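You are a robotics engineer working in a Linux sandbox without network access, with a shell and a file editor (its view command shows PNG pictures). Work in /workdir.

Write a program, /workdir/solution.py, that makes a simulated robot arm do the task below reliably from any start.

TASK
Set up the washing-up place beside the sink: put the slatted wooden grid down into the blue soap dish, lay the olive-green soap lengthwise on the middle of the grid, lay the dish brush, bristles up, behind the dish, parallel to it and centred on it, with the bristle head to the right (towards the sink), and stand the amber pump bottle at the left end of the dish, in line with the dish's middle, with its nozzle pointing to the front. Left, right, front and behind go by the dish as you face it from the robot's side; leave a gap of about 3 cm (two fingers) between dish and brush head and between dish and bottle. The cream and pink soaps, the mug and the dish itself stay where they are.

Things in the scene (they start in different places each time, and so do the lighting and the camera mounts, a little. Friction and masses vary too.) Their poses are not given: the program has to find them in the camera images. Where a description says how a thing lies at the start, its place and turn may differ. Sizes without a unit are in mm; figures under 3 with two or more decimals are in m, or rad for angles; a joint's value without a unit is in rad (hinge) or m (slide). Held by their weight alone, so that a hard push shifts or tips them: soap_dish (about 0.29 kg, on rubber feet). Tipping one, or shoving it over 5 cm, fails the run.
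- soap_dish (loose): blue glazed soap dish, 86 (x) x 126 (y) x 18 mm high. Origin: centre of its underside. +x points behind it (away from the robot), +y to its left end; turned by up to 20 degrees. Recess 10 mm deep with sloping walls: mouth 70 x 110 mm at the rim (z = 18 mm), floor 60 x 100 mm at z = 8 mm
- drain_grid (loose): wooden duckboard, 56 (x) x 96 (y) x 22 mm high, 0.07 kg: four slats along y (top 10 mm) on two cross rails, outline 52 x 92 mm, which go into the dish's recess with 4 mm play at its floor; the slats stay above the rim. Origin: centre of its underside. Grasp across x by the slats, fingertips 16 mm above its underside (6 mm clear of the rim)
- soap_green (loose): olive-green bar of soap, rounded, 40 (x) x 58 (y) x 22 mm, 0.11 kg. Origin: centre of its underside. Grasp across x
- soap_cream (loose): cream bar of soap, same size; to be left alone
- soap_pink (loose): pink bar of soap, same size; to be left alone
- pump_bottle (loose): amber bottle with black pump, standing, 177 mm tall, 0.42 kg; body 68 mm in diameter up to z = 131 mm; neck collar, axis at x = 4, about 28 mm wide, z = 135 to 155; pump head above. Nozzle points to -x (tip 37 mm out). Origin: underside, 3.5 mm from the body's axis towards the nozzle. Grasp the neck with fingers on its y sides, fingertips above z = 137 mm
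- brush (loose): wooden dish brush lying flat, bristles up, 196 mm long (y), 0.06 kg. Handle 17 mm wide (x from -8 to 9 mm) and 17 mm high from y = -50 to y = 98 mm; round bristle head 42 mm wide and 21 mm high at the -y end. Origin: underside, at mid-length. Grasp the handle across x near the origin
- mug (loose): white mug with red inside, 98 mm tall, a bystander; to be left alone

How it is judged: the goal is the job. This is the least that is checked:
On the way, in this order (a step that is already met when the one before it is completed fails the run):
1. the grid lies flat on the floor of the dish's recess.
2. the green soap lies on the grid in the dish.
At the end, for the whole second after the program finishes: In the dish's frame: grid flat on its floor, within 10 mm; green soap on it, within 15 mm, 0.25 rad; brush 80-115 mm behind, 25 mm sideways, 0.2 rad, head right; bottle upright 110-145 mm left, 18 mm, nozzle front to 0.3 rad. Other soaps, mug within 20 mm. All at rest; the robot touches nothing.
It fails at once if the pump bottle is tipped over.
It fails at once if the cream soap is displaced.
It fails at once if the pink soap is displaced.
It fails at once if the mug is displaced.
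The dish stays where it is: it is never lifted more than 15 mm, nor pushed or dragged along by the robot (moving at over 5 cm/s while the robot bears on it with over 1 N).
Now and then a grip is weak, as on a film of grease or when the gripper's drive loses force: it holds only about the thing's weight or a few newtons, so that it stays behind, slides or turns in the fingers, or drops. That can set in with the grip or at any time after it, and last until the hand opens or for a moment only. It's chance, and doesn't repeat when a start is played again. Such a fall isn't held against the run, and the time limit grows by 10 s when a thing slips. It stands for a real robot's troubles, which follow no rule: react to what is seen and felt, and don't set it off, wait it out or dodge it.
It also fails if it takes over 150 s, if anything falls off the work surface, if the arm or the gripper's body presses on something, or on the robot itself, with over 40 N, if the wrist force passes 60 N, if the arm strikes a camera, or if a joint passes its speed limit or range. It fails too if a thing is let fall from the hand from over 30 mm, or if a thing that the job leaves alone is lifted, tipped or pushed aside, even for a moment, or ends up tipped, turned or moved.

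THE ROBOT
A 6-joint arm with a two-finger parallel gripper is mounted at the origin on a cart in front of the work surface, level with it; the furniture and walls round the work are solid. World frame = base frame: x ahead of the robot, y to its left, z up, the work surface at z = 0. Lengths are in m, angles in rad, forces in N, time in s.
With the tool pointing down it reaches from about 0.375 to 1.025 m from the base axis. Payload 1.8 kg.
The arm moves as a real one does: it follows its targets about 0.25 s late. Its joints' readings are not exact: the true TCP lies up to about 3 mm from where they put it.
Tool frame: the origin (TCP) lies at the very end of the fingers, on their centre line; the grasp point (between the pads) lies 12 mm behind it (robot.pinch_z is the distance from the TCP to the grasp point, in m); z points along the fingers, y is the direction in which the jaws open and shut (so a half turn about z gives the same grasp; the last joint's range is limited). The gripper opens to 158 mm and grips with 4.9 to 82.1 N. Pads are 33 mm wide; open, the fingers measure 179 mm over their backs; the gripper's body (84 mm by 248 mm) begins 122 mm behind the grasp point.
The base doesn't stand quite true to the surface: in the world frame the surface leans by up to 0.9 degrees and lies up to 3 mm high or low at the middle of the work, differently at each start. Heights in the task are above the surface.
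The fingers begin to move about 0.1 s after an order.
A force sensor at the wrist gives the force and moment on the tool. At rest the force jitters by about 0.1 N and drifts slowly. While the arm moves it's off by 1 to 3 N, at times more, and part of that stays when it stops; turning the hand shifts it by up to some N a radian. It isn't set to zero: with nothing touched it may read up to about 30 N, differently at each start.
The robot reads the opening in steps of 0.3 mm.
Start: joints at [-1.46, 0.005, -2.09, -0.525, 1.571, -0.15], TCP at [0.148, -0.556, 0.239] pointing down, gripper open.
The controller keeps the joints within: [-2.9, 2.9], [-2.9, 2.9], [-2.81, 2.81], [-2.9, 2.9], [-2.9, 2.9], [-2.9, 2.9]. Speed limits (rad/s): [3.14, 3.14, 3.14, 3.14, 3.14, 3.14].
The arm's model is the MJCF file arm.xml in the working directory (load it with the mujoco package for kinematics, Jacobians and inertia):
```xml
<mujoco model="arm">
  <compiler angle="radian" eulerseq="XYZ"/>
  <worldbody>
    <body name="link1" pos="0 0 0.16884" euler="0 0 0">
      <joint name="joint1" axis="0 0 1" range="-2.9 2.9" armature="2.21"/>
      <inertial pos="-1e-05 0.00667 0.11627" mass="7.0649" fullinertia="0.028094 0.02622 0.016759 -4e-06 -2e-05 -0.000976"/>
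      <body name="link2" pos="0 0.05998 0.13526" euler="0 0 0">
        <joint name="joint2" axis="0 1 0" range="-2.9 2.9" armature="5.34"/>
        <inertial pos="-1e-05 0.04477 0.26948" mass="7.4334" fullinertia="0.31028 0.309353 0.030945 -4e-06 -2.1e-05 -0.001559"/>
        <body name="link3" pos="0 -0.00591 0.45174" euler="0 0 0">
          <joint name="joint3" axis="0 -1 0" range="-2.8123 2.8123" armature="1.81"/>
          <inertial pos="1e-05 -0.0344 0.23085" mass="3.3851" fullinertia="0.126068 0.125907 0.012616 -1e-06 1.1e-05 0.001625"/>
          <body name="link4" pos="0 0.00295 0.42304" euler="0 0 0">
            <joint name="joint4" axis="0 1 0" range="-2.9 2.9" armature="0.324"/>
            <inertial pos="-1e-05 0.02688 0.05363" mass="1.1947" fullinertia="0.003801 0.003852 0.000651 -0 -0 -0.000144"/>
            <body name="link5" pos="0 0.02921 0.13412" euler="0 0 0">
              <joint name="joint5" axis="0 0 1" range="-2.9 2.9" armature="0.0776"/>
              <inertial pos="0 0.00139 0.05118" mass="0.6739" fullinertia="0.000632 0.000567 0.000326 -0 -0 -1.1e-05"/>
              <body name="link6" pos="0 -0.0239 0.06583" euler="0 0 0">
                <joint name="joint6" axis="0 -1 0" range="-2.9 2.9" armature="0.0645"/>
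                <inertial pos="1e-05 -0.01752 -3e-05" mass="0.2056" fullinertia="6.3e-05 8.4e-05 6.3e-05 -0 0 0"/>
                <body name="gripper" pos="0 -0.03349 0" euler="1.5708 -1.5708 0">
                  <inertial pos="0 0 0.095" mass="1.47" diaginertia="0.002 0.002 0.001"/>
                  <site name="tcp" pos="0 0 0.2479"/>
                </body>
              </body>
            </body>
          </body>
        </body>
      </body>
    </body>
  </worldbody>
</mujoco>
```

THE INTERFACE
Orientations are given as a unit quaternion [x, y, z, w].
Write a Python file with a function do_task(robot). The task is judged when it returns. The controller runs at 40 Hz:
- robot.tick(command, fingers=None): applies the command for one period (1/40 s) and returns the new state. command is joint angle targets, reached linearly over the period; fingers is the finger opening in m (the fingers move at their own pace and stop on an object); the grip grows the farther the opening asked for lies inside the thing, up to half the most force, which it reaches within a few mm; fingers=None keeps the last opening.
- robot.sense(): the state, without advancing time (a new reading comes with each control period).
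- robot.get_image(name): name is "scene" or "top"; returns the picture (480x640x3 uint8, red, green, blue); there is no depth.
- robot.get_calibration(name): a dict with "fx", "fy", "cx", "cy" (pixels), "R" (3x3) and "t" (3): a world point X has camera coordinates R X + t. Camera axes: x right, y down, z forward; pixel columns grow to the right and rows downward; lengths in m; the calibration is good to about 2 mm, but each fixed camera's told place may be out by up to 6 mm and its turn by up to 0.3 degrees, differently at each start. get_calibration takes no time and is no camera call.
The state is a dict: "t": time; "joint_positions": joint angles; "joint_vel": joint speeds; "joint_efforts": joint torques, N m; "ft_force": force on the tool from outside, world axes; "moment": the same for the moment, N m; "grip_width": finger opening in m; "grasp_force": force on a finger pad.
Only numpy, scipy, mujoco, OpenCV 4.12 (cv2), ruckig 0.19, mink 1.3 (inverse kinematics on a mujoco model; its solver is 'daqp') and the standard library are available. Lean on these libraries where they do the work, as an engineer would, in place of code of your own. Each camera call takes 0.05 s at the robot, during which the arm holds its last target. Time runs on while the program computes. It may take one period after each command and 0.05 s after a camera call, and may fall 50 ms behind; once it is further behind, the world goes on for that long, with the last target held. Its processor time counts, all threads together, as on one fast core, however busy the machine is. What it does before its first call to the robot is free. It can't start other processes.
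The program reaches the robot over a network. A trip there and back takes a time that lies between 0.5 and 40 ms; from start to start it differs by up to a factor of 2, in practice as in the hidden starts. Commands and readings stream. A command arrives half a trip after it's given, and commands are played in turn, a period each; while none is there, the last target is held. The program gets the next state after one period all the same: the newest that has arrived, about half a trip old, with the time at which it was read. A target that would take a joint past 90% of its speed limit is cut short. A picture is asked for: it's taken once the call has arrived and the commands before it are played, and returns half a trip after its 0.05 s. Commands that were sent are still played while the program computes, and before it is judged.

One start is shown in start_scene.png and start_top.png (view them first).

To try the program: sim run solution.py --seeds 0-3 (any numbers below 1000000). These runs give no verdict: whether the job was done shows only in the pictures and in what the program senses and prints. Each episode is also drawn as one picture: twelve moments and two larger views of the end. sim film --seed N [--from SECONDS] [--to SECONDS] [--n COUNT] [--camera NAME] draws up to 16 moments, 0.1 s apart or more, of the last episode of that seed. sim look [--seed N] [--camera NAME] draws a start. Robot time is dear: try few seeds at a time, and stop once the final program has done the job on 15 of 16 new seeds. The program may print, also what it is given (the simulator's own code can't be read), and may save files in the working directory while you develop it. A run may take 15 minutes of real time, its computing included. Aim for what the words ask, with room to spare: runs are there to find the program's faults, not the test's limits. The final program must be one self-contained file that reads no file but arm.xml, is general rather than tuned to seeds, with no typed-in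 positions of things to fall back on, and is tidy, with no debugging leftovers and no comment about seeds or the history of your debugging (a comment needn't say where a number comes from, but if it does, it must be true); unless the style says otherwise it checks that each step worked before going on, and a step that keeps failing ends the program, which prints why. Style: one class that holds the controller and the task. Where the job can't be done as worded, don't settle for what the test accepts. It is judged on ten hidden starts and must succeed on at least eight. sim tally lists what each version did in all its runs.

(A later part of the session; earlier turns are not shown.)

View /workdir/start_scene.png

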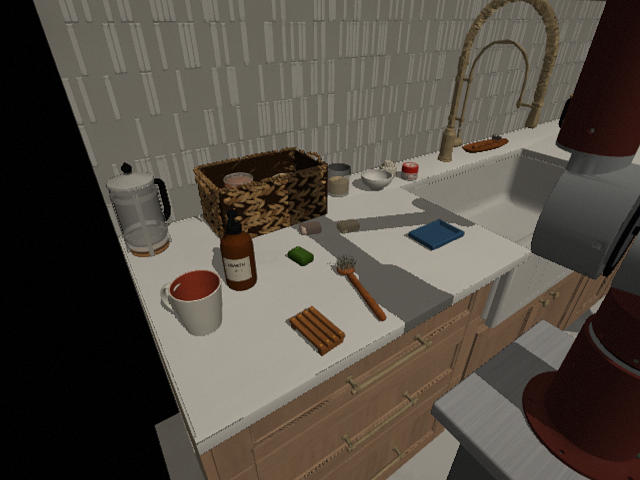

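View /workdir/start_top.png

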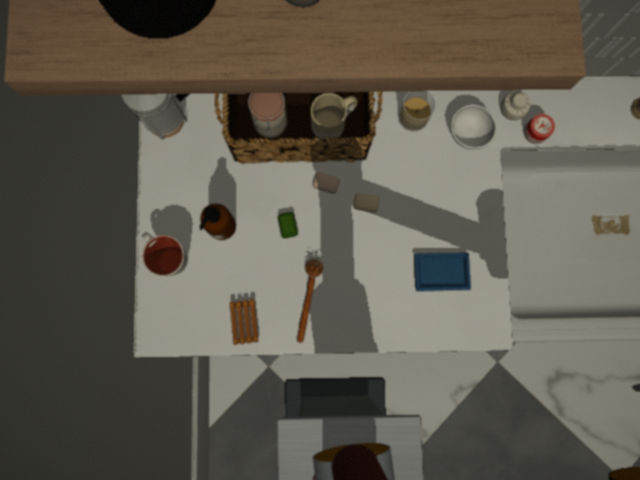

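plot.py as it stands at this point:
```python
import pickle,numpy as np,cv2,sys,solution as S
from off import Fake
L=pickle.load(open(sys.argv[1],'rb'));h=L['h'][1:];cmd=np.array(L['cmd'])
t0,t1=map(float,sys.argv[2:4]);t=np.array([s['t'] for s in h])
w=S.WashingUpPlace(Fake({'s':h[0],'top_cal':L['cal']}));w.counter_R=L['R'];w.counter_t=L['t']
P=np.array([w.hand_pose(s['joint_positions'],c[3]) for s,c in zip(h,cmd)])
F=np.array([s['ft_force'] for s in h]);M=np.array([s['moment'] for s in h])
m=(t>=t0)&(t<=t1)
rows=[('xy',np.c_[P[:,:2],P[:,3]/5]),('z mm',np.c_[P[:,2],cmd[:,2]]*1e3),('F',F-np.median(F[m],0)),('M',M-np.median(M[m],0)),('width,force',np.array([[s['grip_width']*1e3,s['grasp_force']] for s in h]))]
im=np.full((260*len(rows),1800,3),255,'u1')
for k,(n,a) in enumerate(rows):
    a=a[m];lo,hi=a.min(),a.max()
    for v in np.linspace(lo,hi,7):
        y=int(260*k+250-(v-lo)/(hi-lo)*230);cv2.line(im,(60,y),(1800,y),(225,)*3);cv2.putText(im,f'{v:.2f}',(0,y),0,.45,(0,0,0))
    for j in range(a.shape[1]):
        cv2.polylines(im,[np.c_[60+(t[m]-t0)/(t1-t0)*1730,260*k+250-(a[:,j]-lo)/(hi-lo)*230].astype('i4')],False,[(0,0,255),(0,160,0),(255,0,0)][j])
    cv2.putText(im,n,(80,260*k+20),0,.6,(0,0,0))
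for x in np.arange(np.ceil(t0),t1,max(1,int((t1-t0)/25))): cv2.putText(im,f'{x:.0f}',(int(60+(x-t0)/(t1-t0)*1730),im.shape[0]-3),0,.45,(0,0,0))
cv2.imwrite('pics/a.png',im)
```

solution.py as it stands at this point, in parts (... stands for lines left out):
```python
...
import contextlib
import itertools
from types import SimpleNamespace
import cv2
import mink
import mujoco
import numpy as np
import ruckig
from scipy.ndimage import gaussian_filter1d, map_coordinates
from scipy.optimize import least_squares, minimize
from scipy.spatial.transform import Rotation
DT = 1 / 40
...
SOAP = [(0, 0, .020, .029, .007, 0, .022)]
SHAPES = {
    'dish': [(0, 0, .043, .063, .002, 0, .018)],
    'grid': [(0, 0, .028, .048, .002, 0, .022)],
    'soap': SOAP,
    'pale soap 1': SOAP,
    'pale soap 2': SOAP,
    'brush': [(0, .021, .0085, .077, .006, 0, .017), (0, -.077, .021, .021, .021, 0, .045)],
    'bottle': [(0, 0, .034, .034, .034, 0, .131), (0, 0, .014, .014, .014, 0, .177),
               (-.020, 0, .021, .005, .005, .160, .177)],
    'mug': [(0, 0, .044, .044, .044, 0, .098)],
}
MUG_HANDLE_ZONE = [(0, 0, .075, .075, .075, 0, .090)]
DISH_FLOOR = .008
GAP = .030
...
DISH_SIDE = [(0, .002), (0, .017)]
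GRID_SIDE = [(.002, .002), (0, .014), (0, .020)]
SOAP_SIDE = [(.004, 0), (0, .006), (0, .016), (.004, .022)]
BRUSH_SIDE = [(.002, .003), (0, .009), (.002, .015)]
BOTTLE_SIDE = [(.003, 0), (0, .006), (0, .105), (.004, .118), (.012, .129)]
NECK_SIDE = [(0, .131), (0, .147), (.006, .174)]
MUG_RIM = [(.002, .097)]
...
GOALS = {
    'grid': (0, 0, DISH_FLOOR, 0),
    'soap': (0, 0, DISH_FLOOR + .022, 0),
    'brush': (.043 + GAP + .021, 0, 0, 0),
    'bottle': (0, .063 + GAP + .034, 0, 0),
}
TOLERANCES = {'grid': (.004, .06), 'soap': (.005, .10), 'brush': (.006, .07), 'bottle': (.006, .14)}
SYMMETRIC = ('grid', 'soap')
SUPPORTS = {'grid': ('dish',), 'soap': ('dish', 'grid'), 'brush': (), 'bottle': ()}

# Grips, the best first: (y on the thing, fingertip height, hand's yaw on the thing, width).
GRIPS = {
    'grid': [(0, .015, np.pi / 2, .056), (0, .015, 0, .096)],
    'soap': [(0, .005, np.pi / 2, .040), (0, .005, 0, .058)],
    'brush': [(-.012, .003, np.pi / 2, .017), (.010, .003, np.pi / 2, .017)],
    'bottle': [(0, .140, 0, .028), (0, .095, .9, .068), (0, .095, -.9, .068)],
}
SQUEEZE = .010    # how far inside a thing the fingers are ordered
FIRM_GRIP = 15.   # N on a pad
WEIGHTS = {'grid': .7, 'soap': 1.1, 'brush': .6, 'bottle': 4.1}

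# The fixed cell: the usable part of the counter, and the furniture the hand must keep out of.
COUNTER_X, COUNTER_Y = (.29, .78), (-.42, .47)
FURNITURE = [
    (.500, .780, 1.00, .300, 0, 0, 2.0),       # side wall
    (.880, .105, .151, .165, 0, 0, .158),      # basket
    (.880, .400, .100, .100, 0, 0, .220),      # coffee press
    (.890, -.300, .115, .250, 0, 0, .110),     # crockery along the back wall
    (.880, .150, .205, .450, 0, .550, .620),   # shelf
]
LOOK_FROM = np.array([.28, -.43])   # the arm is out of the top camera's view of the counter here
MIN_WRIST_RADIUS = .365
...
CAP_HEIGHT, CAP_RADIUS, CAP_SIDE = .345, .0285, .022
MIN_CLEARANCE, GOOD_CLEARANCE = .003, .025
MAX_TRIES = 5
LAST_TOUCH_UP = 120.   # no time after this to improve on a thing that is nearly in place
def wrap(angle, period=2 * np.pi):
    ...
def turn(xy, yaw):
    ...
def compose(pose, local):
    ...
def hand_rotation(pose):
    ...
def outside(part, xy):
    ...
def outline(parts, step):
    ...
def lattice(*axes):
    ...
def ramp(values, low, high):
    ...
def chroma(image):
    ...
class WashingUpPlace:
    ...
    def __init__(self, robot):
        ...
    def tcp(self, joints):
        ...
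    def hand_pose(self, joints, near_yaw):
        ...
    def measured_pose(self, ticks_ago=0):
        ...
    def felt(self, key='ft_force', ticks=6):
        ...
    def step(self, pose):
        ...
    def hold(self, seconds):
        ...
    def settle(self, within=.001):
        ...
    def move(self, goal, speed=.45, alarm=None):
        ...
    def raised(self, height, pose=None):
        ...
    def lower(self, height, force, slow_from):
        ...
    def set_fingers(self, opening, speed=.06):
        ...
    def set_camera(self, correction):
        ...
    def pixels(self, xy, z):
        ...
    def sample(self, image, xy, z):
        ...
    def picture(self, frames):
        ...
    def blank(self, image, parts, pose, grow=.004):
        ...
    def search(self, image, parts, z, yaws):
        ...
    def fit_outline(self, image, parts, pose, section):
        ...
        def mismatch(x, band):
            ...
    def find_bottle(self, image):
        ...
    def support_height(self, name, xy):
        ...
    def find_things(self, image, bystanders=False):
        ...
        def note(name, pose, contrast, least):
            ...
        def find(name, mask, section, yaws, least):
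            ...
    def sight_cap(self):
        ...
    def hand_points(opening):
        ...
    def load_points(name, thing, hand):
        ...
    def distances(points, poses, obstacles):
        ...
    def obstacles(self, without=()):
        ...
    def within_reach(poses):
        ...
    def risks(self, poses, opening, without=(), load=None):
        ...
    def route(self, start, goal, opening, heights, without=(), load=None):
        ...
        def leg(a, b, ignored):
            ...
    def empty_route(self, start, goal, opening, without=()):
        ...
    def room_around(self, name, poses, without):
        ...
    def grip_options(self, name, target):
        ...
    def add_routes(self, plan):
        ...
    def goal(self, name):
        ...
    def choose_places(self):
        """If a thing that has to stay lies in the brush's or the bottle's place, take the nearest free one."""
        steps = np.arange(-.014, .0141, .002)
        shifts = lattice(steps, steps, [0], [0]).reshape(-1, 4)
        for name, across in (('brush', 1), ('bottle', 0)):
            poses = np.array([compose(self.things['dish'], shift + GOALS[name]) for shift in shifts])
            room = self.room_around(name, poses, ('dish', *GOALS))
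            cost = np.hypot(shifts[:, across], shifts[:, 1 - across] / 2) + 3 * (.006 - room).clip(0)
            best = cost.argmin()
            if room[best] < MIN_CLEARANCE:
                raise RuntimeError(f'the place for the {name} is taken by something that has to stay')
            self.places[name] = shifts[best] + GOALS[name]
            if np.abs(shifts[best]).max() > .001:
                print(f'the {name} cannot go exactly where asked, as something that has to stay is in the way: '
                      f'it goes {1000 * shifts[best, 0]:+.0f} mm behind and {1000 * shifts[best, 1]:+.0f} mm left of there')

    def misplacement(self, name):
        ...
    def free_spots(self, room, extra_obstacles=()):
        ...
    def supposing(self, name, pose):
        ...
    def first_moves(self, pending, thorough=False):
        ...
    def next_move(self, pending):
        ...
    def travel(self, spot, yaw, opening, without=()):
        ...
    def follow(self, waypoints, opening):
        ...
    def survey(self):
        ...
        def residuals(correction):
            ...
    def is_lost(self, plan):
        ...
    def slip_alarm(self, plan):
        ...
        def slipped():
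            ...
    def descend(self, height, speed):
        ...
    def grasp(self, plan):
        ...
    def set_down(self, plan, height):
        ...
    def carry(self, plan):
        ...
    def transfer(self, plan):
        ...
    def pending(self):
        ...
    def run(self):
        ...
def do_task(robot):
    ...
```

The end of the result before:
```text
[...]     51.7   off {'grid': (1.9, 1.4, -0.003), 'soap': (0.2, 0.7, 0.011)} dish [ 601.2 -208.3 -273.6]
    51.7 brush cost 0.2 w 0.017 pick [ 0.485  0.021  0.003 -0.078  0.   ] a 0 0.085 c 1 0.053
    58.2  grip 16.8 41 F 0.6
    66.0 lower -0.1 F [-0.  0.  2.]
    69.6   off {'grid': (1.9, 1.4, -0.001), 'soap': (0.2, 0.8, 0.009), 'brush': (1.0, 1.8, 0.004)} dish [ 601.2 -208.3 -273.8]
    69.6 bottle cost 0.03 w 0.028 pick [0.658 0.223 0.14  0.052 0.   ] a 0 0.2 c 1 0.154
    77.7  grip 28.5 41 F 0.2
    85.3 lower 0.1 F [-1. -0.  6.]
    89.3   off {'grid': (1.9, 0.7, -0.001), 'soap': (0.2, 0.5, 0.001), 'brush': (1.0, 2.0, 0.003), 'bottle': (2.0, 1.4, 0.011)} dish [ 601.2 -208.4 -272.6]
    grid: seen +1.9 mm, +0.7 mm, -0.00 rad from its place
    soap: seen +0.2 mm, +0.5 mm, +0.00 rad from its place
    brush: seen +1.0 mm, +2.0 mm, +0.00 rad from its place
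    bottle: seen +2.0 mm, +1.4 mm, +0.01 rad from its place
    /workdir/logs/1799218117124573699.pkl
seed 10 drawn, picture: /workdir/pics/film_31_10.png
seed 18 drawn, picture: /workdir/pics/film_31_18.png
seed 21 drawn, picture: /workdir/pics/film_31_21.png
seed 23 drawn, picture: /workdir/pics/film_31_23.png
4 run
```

```bash
cd /workdir; sim film --seed 21 --from 27 --to 37 --n 12; python plot.py logs/1799218118050642722.pkl 24 38
```

View /workdir/pics/film_31_23.png

View /workdir/pics/a.png

```text
picture: /workdir/pics/part_0_21.png
```

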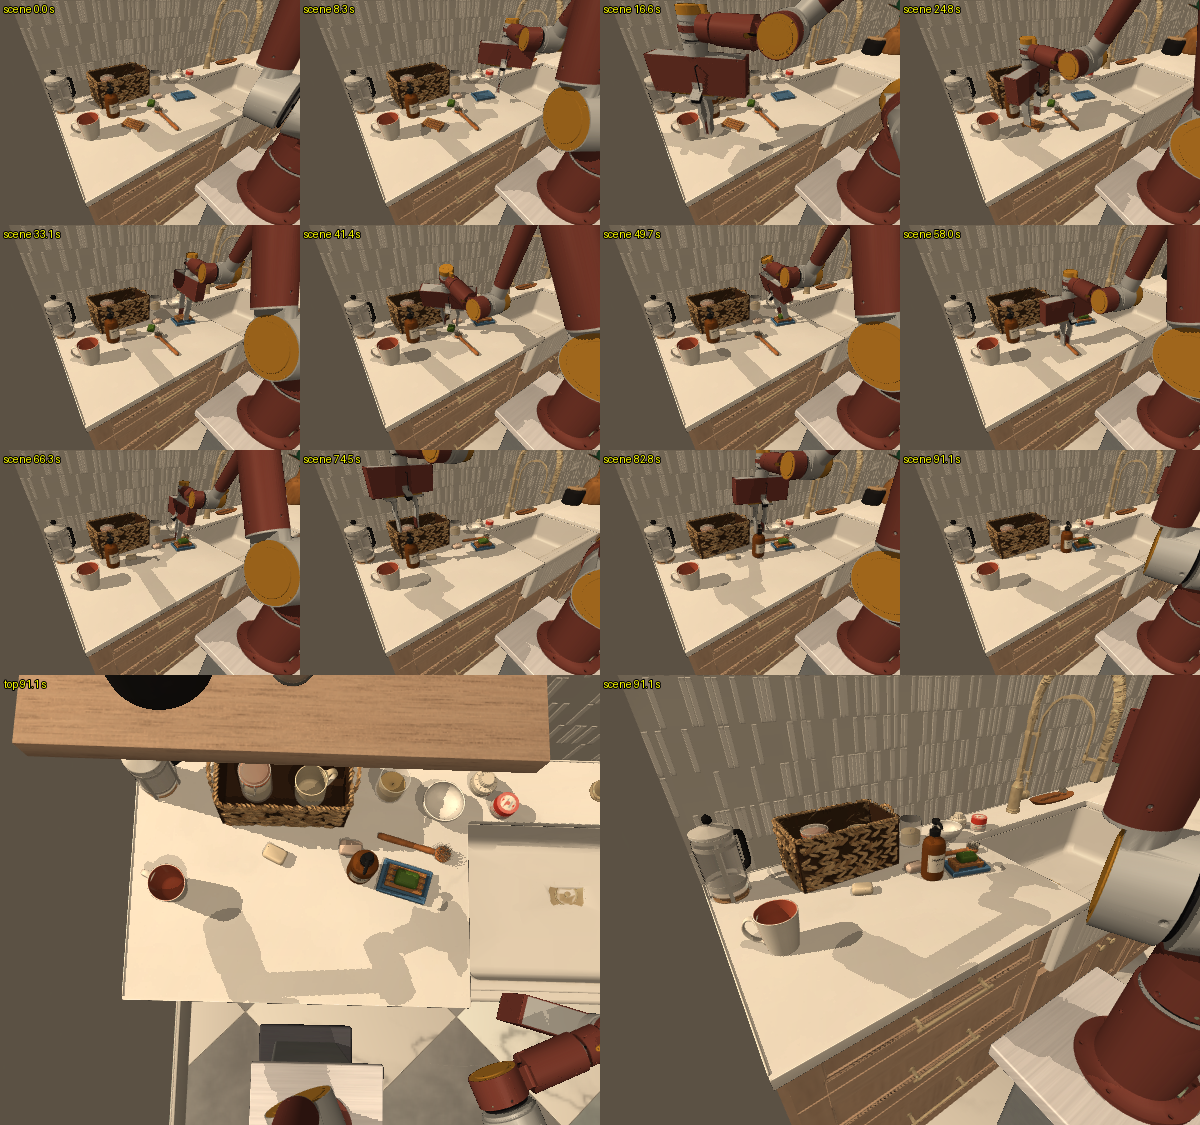

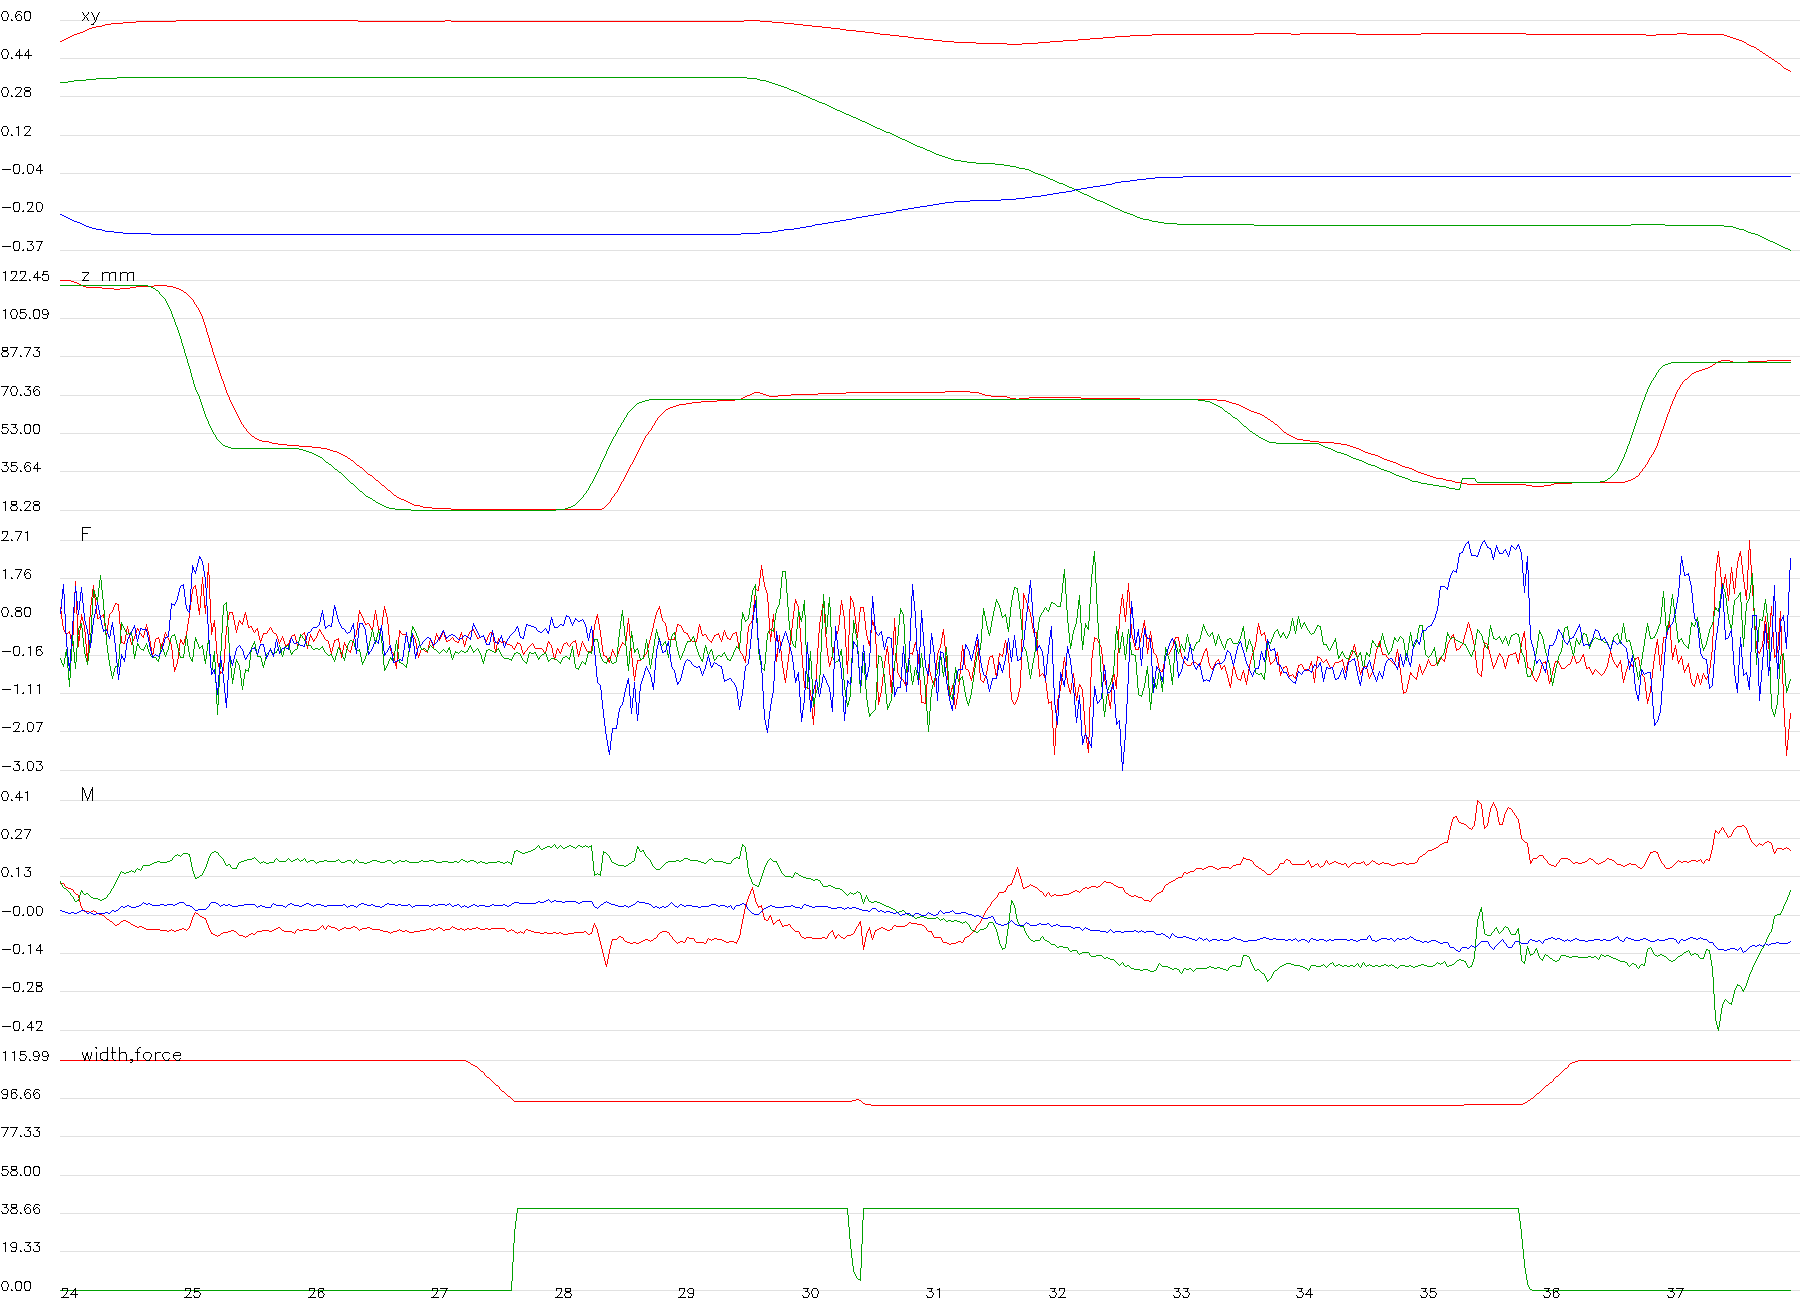

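```bash
cd /workdir; python - <<'E'
s=open('solution.py').read()
s=s.replace("(0, .095, .9, .068), (0, .095, -.9, .068)","(0, .095, .9, .066), (0, .095, -.9, .066)")
s=s.replace('''        steps = np.arange(-.014, .0141, .002)
        shifts = lattice(steps, steps, [0], [0]).reshape(-1, 4)
''','''        steps = np.linspace(-.012, .012, 13)
        shifts = lattice(steps, steps, [0], [0]).reshape(-1, 4)
''')
open('solution.py','w').write(s)
E
cat > inj.py <<'E'

class Faulty:
    """development only: loosens or opens the fingers once per thing, near the end of the carry"""
    def __init__(s,r): s.r=r;s.w=None;s.plan=None;s.left=0;s.done=set();s.mode=None
    def __getattr__(s,n): return getattr(s.r,n)
    def tick(s,q,f):
        w=s.w;p=s.plan
        if p is not None and p.name in s.faults and p.name not in s.done and f<p.width-.009 and w.pose[2]>p.pick[2]+.012 and np.linalg.norm(w.pose[:2]-p.pick[:2])>.04 and np.linalg.norm(w.measured_pose()[:2]-p.place[:2])<s.faults[p.name][1]:
            s.done.add(p.name);s.mode=s.faults[p.name][0];s.left=s.faults[p.name][2];s.wd=w.state['grip_width'];w.note('  INJECT',s.mode)
        on=s.left>0 and f<s.wd
        if not on:s.left=0
        s.left-=1
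        st=s.r.tick(q,s.wd+s.mode if on else f)
        if on and p.name=='bottle': st=dict(st,grasp_force=41.,grip_width=s.wd)
        return st
_T=Dev.transfer
def _tr(s,p): s.robot.plan=p;_T(s,p)
Dev.transfer=_tr
_I=Dev.__init__
def _in(s,r):
    f=Faulty(r);f.w=s;f.faults=FAULTS;_I(s,f)
Dev.__init__=_in
E
(cat solution.py hook.py inj.py; echo "FAULTS={'grid':(.004,.07,10),'bottle':(.0002,.2,999)}") > devA.py
(cat solution.py hook.py inj.py; echo "FAULTS={'soap':(.004,.085,10),'brush':(.004,.12,10)}") > devB.py
sim run devA.py --seeds 3,6 > A.txt; sim run devB.py --seeds 7,14 > B.txt; cat A.txt B.txt | grep -v -E "seen|drawn"
```

```text
seed 3: ran (89.73 s, 2.58 s of it while the program computed)
  peaks (forces smoothed over 0.04 s; joint_speed as a share of its limit): {'wrist_N': 20.12, 'joint_speed': 0.41}
  printed:
    7.8 lower 7.8 F [-4.  4. 11.]
    15.4 lower 13.3 F [-6. -2. 11.]
    22.8 lower 10.5 F [-6. -3. 13.]
    23.6 cam [-0.2  0.7 -4.9 -2.4  0.4  2.8] res [ 0.1  0.1 -0.2  0.   0.   0.   0.1  0.   0.2  0.1 -0.3 -0.2] tilt [-14.1  -4.3]
    23.6   off {} dish [ 426.  -133.2   55.4]
    23.6 grid cost 0.78 w 0.056 pick [ 0.609  0.366  0.015 -0.948  0.   ] a 0 0.145 c 1 0.065
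    29.8  grip 55.7 41 F 0.5
    34.2   INJECT 0.004
    36.8 lower 7.4 F [-3.  2. 10.]
    40.1   off {'grid': (-3.1, -3.1, 0.014)} dish [ 426.5 -132.8   64.2]
    40.1 soap cost 0.72 w 0.04 pick [ 0.662  0.144  0.011 -0.639 -0.4  ] a 0 0.085 c 1 0.061
    46.1  grip 39.9 41 F 0.1
    51.8 lower 0.7 F [ 0. -0.  3.]
    55.0   off {'grid': (-3.2, -3.1, 0.014), 'soap': (0.3, -0.6, 0.013)} dish [ 426.5 -132.8   64.7]
    55.0 brush cost 0.17 w 0.017 pick [0.437 0.002 0.003 0.006 0.   ] a 0 0.085 c 0 0.053
    60.9  grip 16.8 41 F 0.4
    67.6 lower 0.1 F [0. 0. 3.]
    71.0   off {'grid': (-3.2, -3.1, 0.012), 'soap': (0.3, -0.5, 0.013), 'brush': (-0.3, 0.1, 0.006)} dish [ 426.4 -132.8   65. ]
    71.0 bottle cost 0.05 w 0.028 pick [ 0.513  0.257  0.14  -0.367  0.   ] a 0 0.2 c 0 0.154
    78.2  grip 28.5 41 F -0.4
    80.5   INJECT 0.0002
    84.1 lower 0.3 F [-1.  0.  7.]
    88.0   off {'grid': (-3.2, -3.0, 0.014), 'soap': (0.2, -0.5, 0.009), 'brush': (-0.3, 0.2, 0.006), 'bottle': (1.6, 0.7, 0.014)} dish [ 426.5 -132.9   64.5]
    /workdir/logs/1799218302471107633.pkl
seed 6: ran (111.28 s, 2.93 s of it while the program computed)
  peaks (forces smoothed over 0.04 s; joint_speed as a share of its limit): {'wrist_N': 20.92, 'joint_speed': 0.51}
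  printed:
    6.8 lower 17.4 F [-5.  6. 16.]
    13.9 lower 15.6 F [-7.  1. 12.]
    20.5 lower 19.1 F [-7. -5. 16.]
    21.3 cam [ 1.8 -0.2 -6.9 -1.3 -0.6  4.8] res [ 0.1 -0.1 -0.2 -0.1  0.1  0.2  0.1  0.4 -0.  -0.4 -0.1  0. ] tilt [11.3 -2.6]
    21.3   off {} dish [ 496.3 -160.7  -91. ]
    21.3 grid cost 0.14 w 0.056 pick [ 0.467  0.074  0.015 -0.323  0.   ] a 0 0.085 c 0 0.065
    26.6  grip 55.7 41 F 0.7
    29.6   INJECT 0.004
    grid: it slipped on the way
    33.6   off {} dish [ 496.  -160.1  -86.6]
    33.6 grid cost 0.71 w 0.056 pick [ 0.492 -0.115  0.023 -1.385  0.   ] a 0 0.085 c 0 0.065
    38.9  grip 55.4 41 F 0.7
    43.5 lower 3.0 F [-1.  0.  3.]
    46.8   off {'grid': (0.8, -0.6, 0.003)} dish [ 496.2 -160.4  -89.4]
    46.8 soap cost 1.18 w 0.04 pick [ 0.631  0.169  0.011  0.912 -0.4  ] a 0 0.085 c 1 0.061
    53.4  grip 39.9 41 F 0.5
    58.8 lower 1.0 F [-1.  0.  4.]
    62.1   off {'grid': (1.0, -0.7, 0.003), 'soap': (1.6, -0.5, -0.004)} dish [ 496.2 -160.4  -89.6]
    62.1 brush cost 0.21 w 0.017 pick [0.426 0.217 0.003 0.174 0.   ] a 0 0.085 c 0 0.053
    68.1  grip 16.8 41 F 0.5
    75.6 lower 0.0 F [-0.  0.  3.]
    79.1   off {'grid': (0.9, -0.6, 0.003), 'soap': (1.7, -0.5, -0.004), 'brush': (1.2, 1.0, 0.001)} dish [ 496.2 -160.4  -88.8]
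    79.1 bottle cost 0.09 w 0.028 pick [ 0.576  0.267  0.14  -0.759  0.   ] a 0 0.2 c 0 0.154
    86.3  grip 28.5 41 F -0.3
    89.1   INJECT 0.0002
    92.7 lower 1.2 F [-2. -0.  7.]
    96.6   off {'grid': (0.9, -0.6, 0.005), 'soap': (1.6, -0.5, -0.003), 'brush': (1.1, 1.1, 0.004), 'bottle': (0.5, -0.2, -0.223)} dish [ 496.2 -160.4  -90.9]
    96.6 bottle cost 0.03 w 0.028 pick [ 0.508 -0.034  0.14  -0.314  0.   ] a 0 0.2 c 0 0.154
    102.2  grip 28.5 41 F 0.7
    105.7 lower 0.1 F [-1.  0.  6.]
    109.6   off {'grid': (1.0, -0.6, 0.002), 'soap': (1.6, -0.5, -0.005), 'brush': (1.2, 1.0, 0.002), 'bottle': (0.5, 1.3, -0.015)} dish [ 496.2 -160.4  -89.6]
    /workdir/logs/1799218331964011398.pkl
2 run
seed 7: ran (116.11 s, 3.74 s of it while the program computed)
  peaks (forces smoothed over 0.04 s; joint_speed as a share of its limit): {'wrist_N': 20.13, 'joint_speed': 0.6}
  printed:
    7.7 lower 9.8 F [-5.  5. 15.]
    14.5 lower 13.6 F [-6.  2.  9.]
    21.7 lower 17.2 F [-8. -3. 15.]
    22.4 cam [ 2.3 -0.4 -1.7 -0.1 -1.4  4.1] res [ 0.2 -0.2  0.   0.2 -0.2  0.3 -0.   0.4  0.  -0.5  0.  -0.1] tilt [ -6.4 -12.1]
    22.4   off {} dish [ 588.3 -250.4 -194.2]
    22.4 grid cost 0.06 w 0.056 pick [0.41  0.275 0.015 1.143 0.   ] a 0 0.085 c 1 0.065
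    28.2  grip 55.7 41 F 0.5
    35.5 lower 3.4 F [ 0. -0.  3.]
    38.9   off {'grid': (2.8, 0.3, 0.001)} dish [ 588.3 -250.4 -194.6]
    38.9 soap cost 0.34 w 0.04 pick [ 0.626  0.196  0.008  0.577 -0.2  ] a 0 0.085 c 1 0.058
    45.2  grip 39.9 41 F 0.1
    49.0   INJECT 0.004
    50.2 lower 13.1 F [-1.  0.  5.]
    53.5   off {'grid': (3.4, 0.2, -0.004)} dish [ 588.3 -250.3 -195.6]
    53.5 soap cost 0.51 w 0.04 pick [ 0.501 -0.201  0.005  1.159  0.   ] a 0 0.085 c 0 0.055
    58.7  grip 39.9 41 F 0.3
    62.8 lower 0.4 F [-0.  0.  4.]
    66.1   off {'grid': (3.5, 0.1, -0.005), 'soap': (1.5, -1.2, -0.003)} dish [ 588.3 -250.3 -194.9]
    66.1 brush cost 0.19 w 0.017 pick [ 0.43   0.134  0.003 -0.112  0.   ] a 0 0.085 c 1 0.053
    72.2  grip 16.8 41 F 0.5
    76.1   INJECT 0.004
    brush: it slipped on the way
    80.3   off {'grid': (3.4, 0.2, -0.002), 'soap': (1.6, -1.1, -0.011)} dish [ 588.3 -250.4 -195.5]
    80.3 brush cost 0.82 w 0.017 pick [ 0.646 -0.158  0.003 -1.401  0.   ] a 0 0.085 c 0 0.053
    85.8  grip 16.8 41 F 0.2
    91.2 lower 0.0 F [0. 0. 2.]
    94.8   off {'grid': (3.5, 0.2, -0.003), 'soap': (1.7, -1.1, -0.01), 'brush': (2.4, 0.4, 0.005)} dish [ 588.3 -250.3 -195.4]
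    94.8 bottle cost 0.12 w 0.028 pick [0.639 0.305 0.14  0.759 0.   ] a 0 0.145 c 1 0.154
    101.7  grip 28.5 41 F 1.2
    110.3 lower 0.4 F [1. 0. 4.]
    114.3   off {'grid': (3.4, 0.2, -0.004), 'soap': (1.6, -1.1, 0.001), 'brush': (2.4, 0.5, 0.004), 'bottle': (4.8, 1.6, 0.012)} dish [ 588.3 -250.3 -194.9]
    /workdir/logs/1799218451743075484.pkl
seed 14: ran (133.94 s, 5.91 s of it while the program computed)
  peaks (forces smoothed over 0.04 s; joint_speed as a share of its limit): {'wrist_N': 22.01, 'joint_speed': 0.58}
  printed:
    7.0 lower 15.2 F [-5.  5. 12.]
    13.4 lower 16.5 F [-0. -0.  1.]
    21.8 lower 11.8 F [-6. -3. 12.]
    22.6 cam [ 3.  -6.5 -4.   0.3 -1.   5.1] res [ 0.3 -0.2 -0.1 -0.1  0.   0.1 -0.2  0.6 -0.  -0.1  0.1 -0.1] tilt [-6.   5.6]
    22.6   off {} dish [ 605.1 -210.8  249.3]
    22.6 grid cost 0.72 w 0.056 pick [ 0.655  0.196  0.024 -0.977 -0.55 ] a 0 0.12 c 0 0.139
    29.2  grip 54.4 41 F 0.0
    37.2 lower 0.3 F [-1.  0.  4.]
    40.6   off {'grid': (0.5, -1.0, -0.001)} dish [ 605.1 -210.9  248.2]
    40.6 soap cost 1.22 w 0.04 pick [ 0.64   0.064  0.011  0.932 -0.4  ] a 0 0.12 c 0 0.126
    48.3  grip 39.9 41 F 0.1
    51.5   INJECT 0.004
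    55.8 lower None F [-0.  0. -0.]
    59.4   off {'grid': (1.9, 0.3, -0.042)} dish [ 605.9 -210.2  245.9]
    59.4 bottle cost 0.08 w 0.028 pick [ 0.494  0.026  0.14  -0.445  0.   ] a 0 0.2 c 0 0.154
    66.3  grip 28.5 41 F 0.6
    71.8 lower 0.1 F [0. 1. 5.]
    75.8   off {'grid': (1.9, 0.3, -0.042), 'bottle': (5.2, 0.9, 0.041)} dish [ 605.9 -210.2  246.7]
    75.8 bottle cost 0.01 w 0.028 pick [ 0.58  -0.085  0.14   0.288  0.   ] a 0 0.2 c 0 0.154
    81.7  grip 28.5 41 F 0.3
    85.8 lower 0.2 F [-2.  0.  6.]
    89.8   off {'grid': (1.9, 0.4, -0.042)} dish [ 605.9 -210.2  246.1]
    89.8 bottle cost 0.01 w 0.028 pick [0.53  0.    0.14  0.262 0.   ] a 0 0.2 c 0 0.154
    95.7  grip 28.5 41 F -0.1
    99.8 lower -0.0 F [0. 0. 5.]
    103.7   off {'grid': (2.0, 0.4, -0.042), 'bottle': (3.8, 0.9, 0.015)} dish [ 605.9 -210.3  246.5]
    103.7 bottle cost 0.01 w 0.028 pick [ 0.578 -0.085  0.14   0.262  0.   ] a 0 0.2 c 0 0.154
    109.7  grip 28.5 41 F 0.2
    113.8 lower 0.2 F [-2.  0.  6.]
    117.8   off {'grid': (1.9, 0.3, -0.041)} dish [ 605.9 -210.3  246.1]
    117.8 bottle cost 0.01 w 0.028 pick [0.53  0.001 0.14  0.236 0.   ] a 0 0.2 c 0 0.154
    123.7  grip 28.5 41 F 0.1
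    127.8 lower 0.1 F [1. 1. 5.]
    131.8   off {'grid': (2.0, 0.3, -0.042), 'bottle': (4.4, 0.7, 0.016)} dish [ 605.9 -210.3  246.2]
    stopped: the bottle is not in its place after 5 tries
    /workdir/logs/1799218479785906644.pkl
2 run
```

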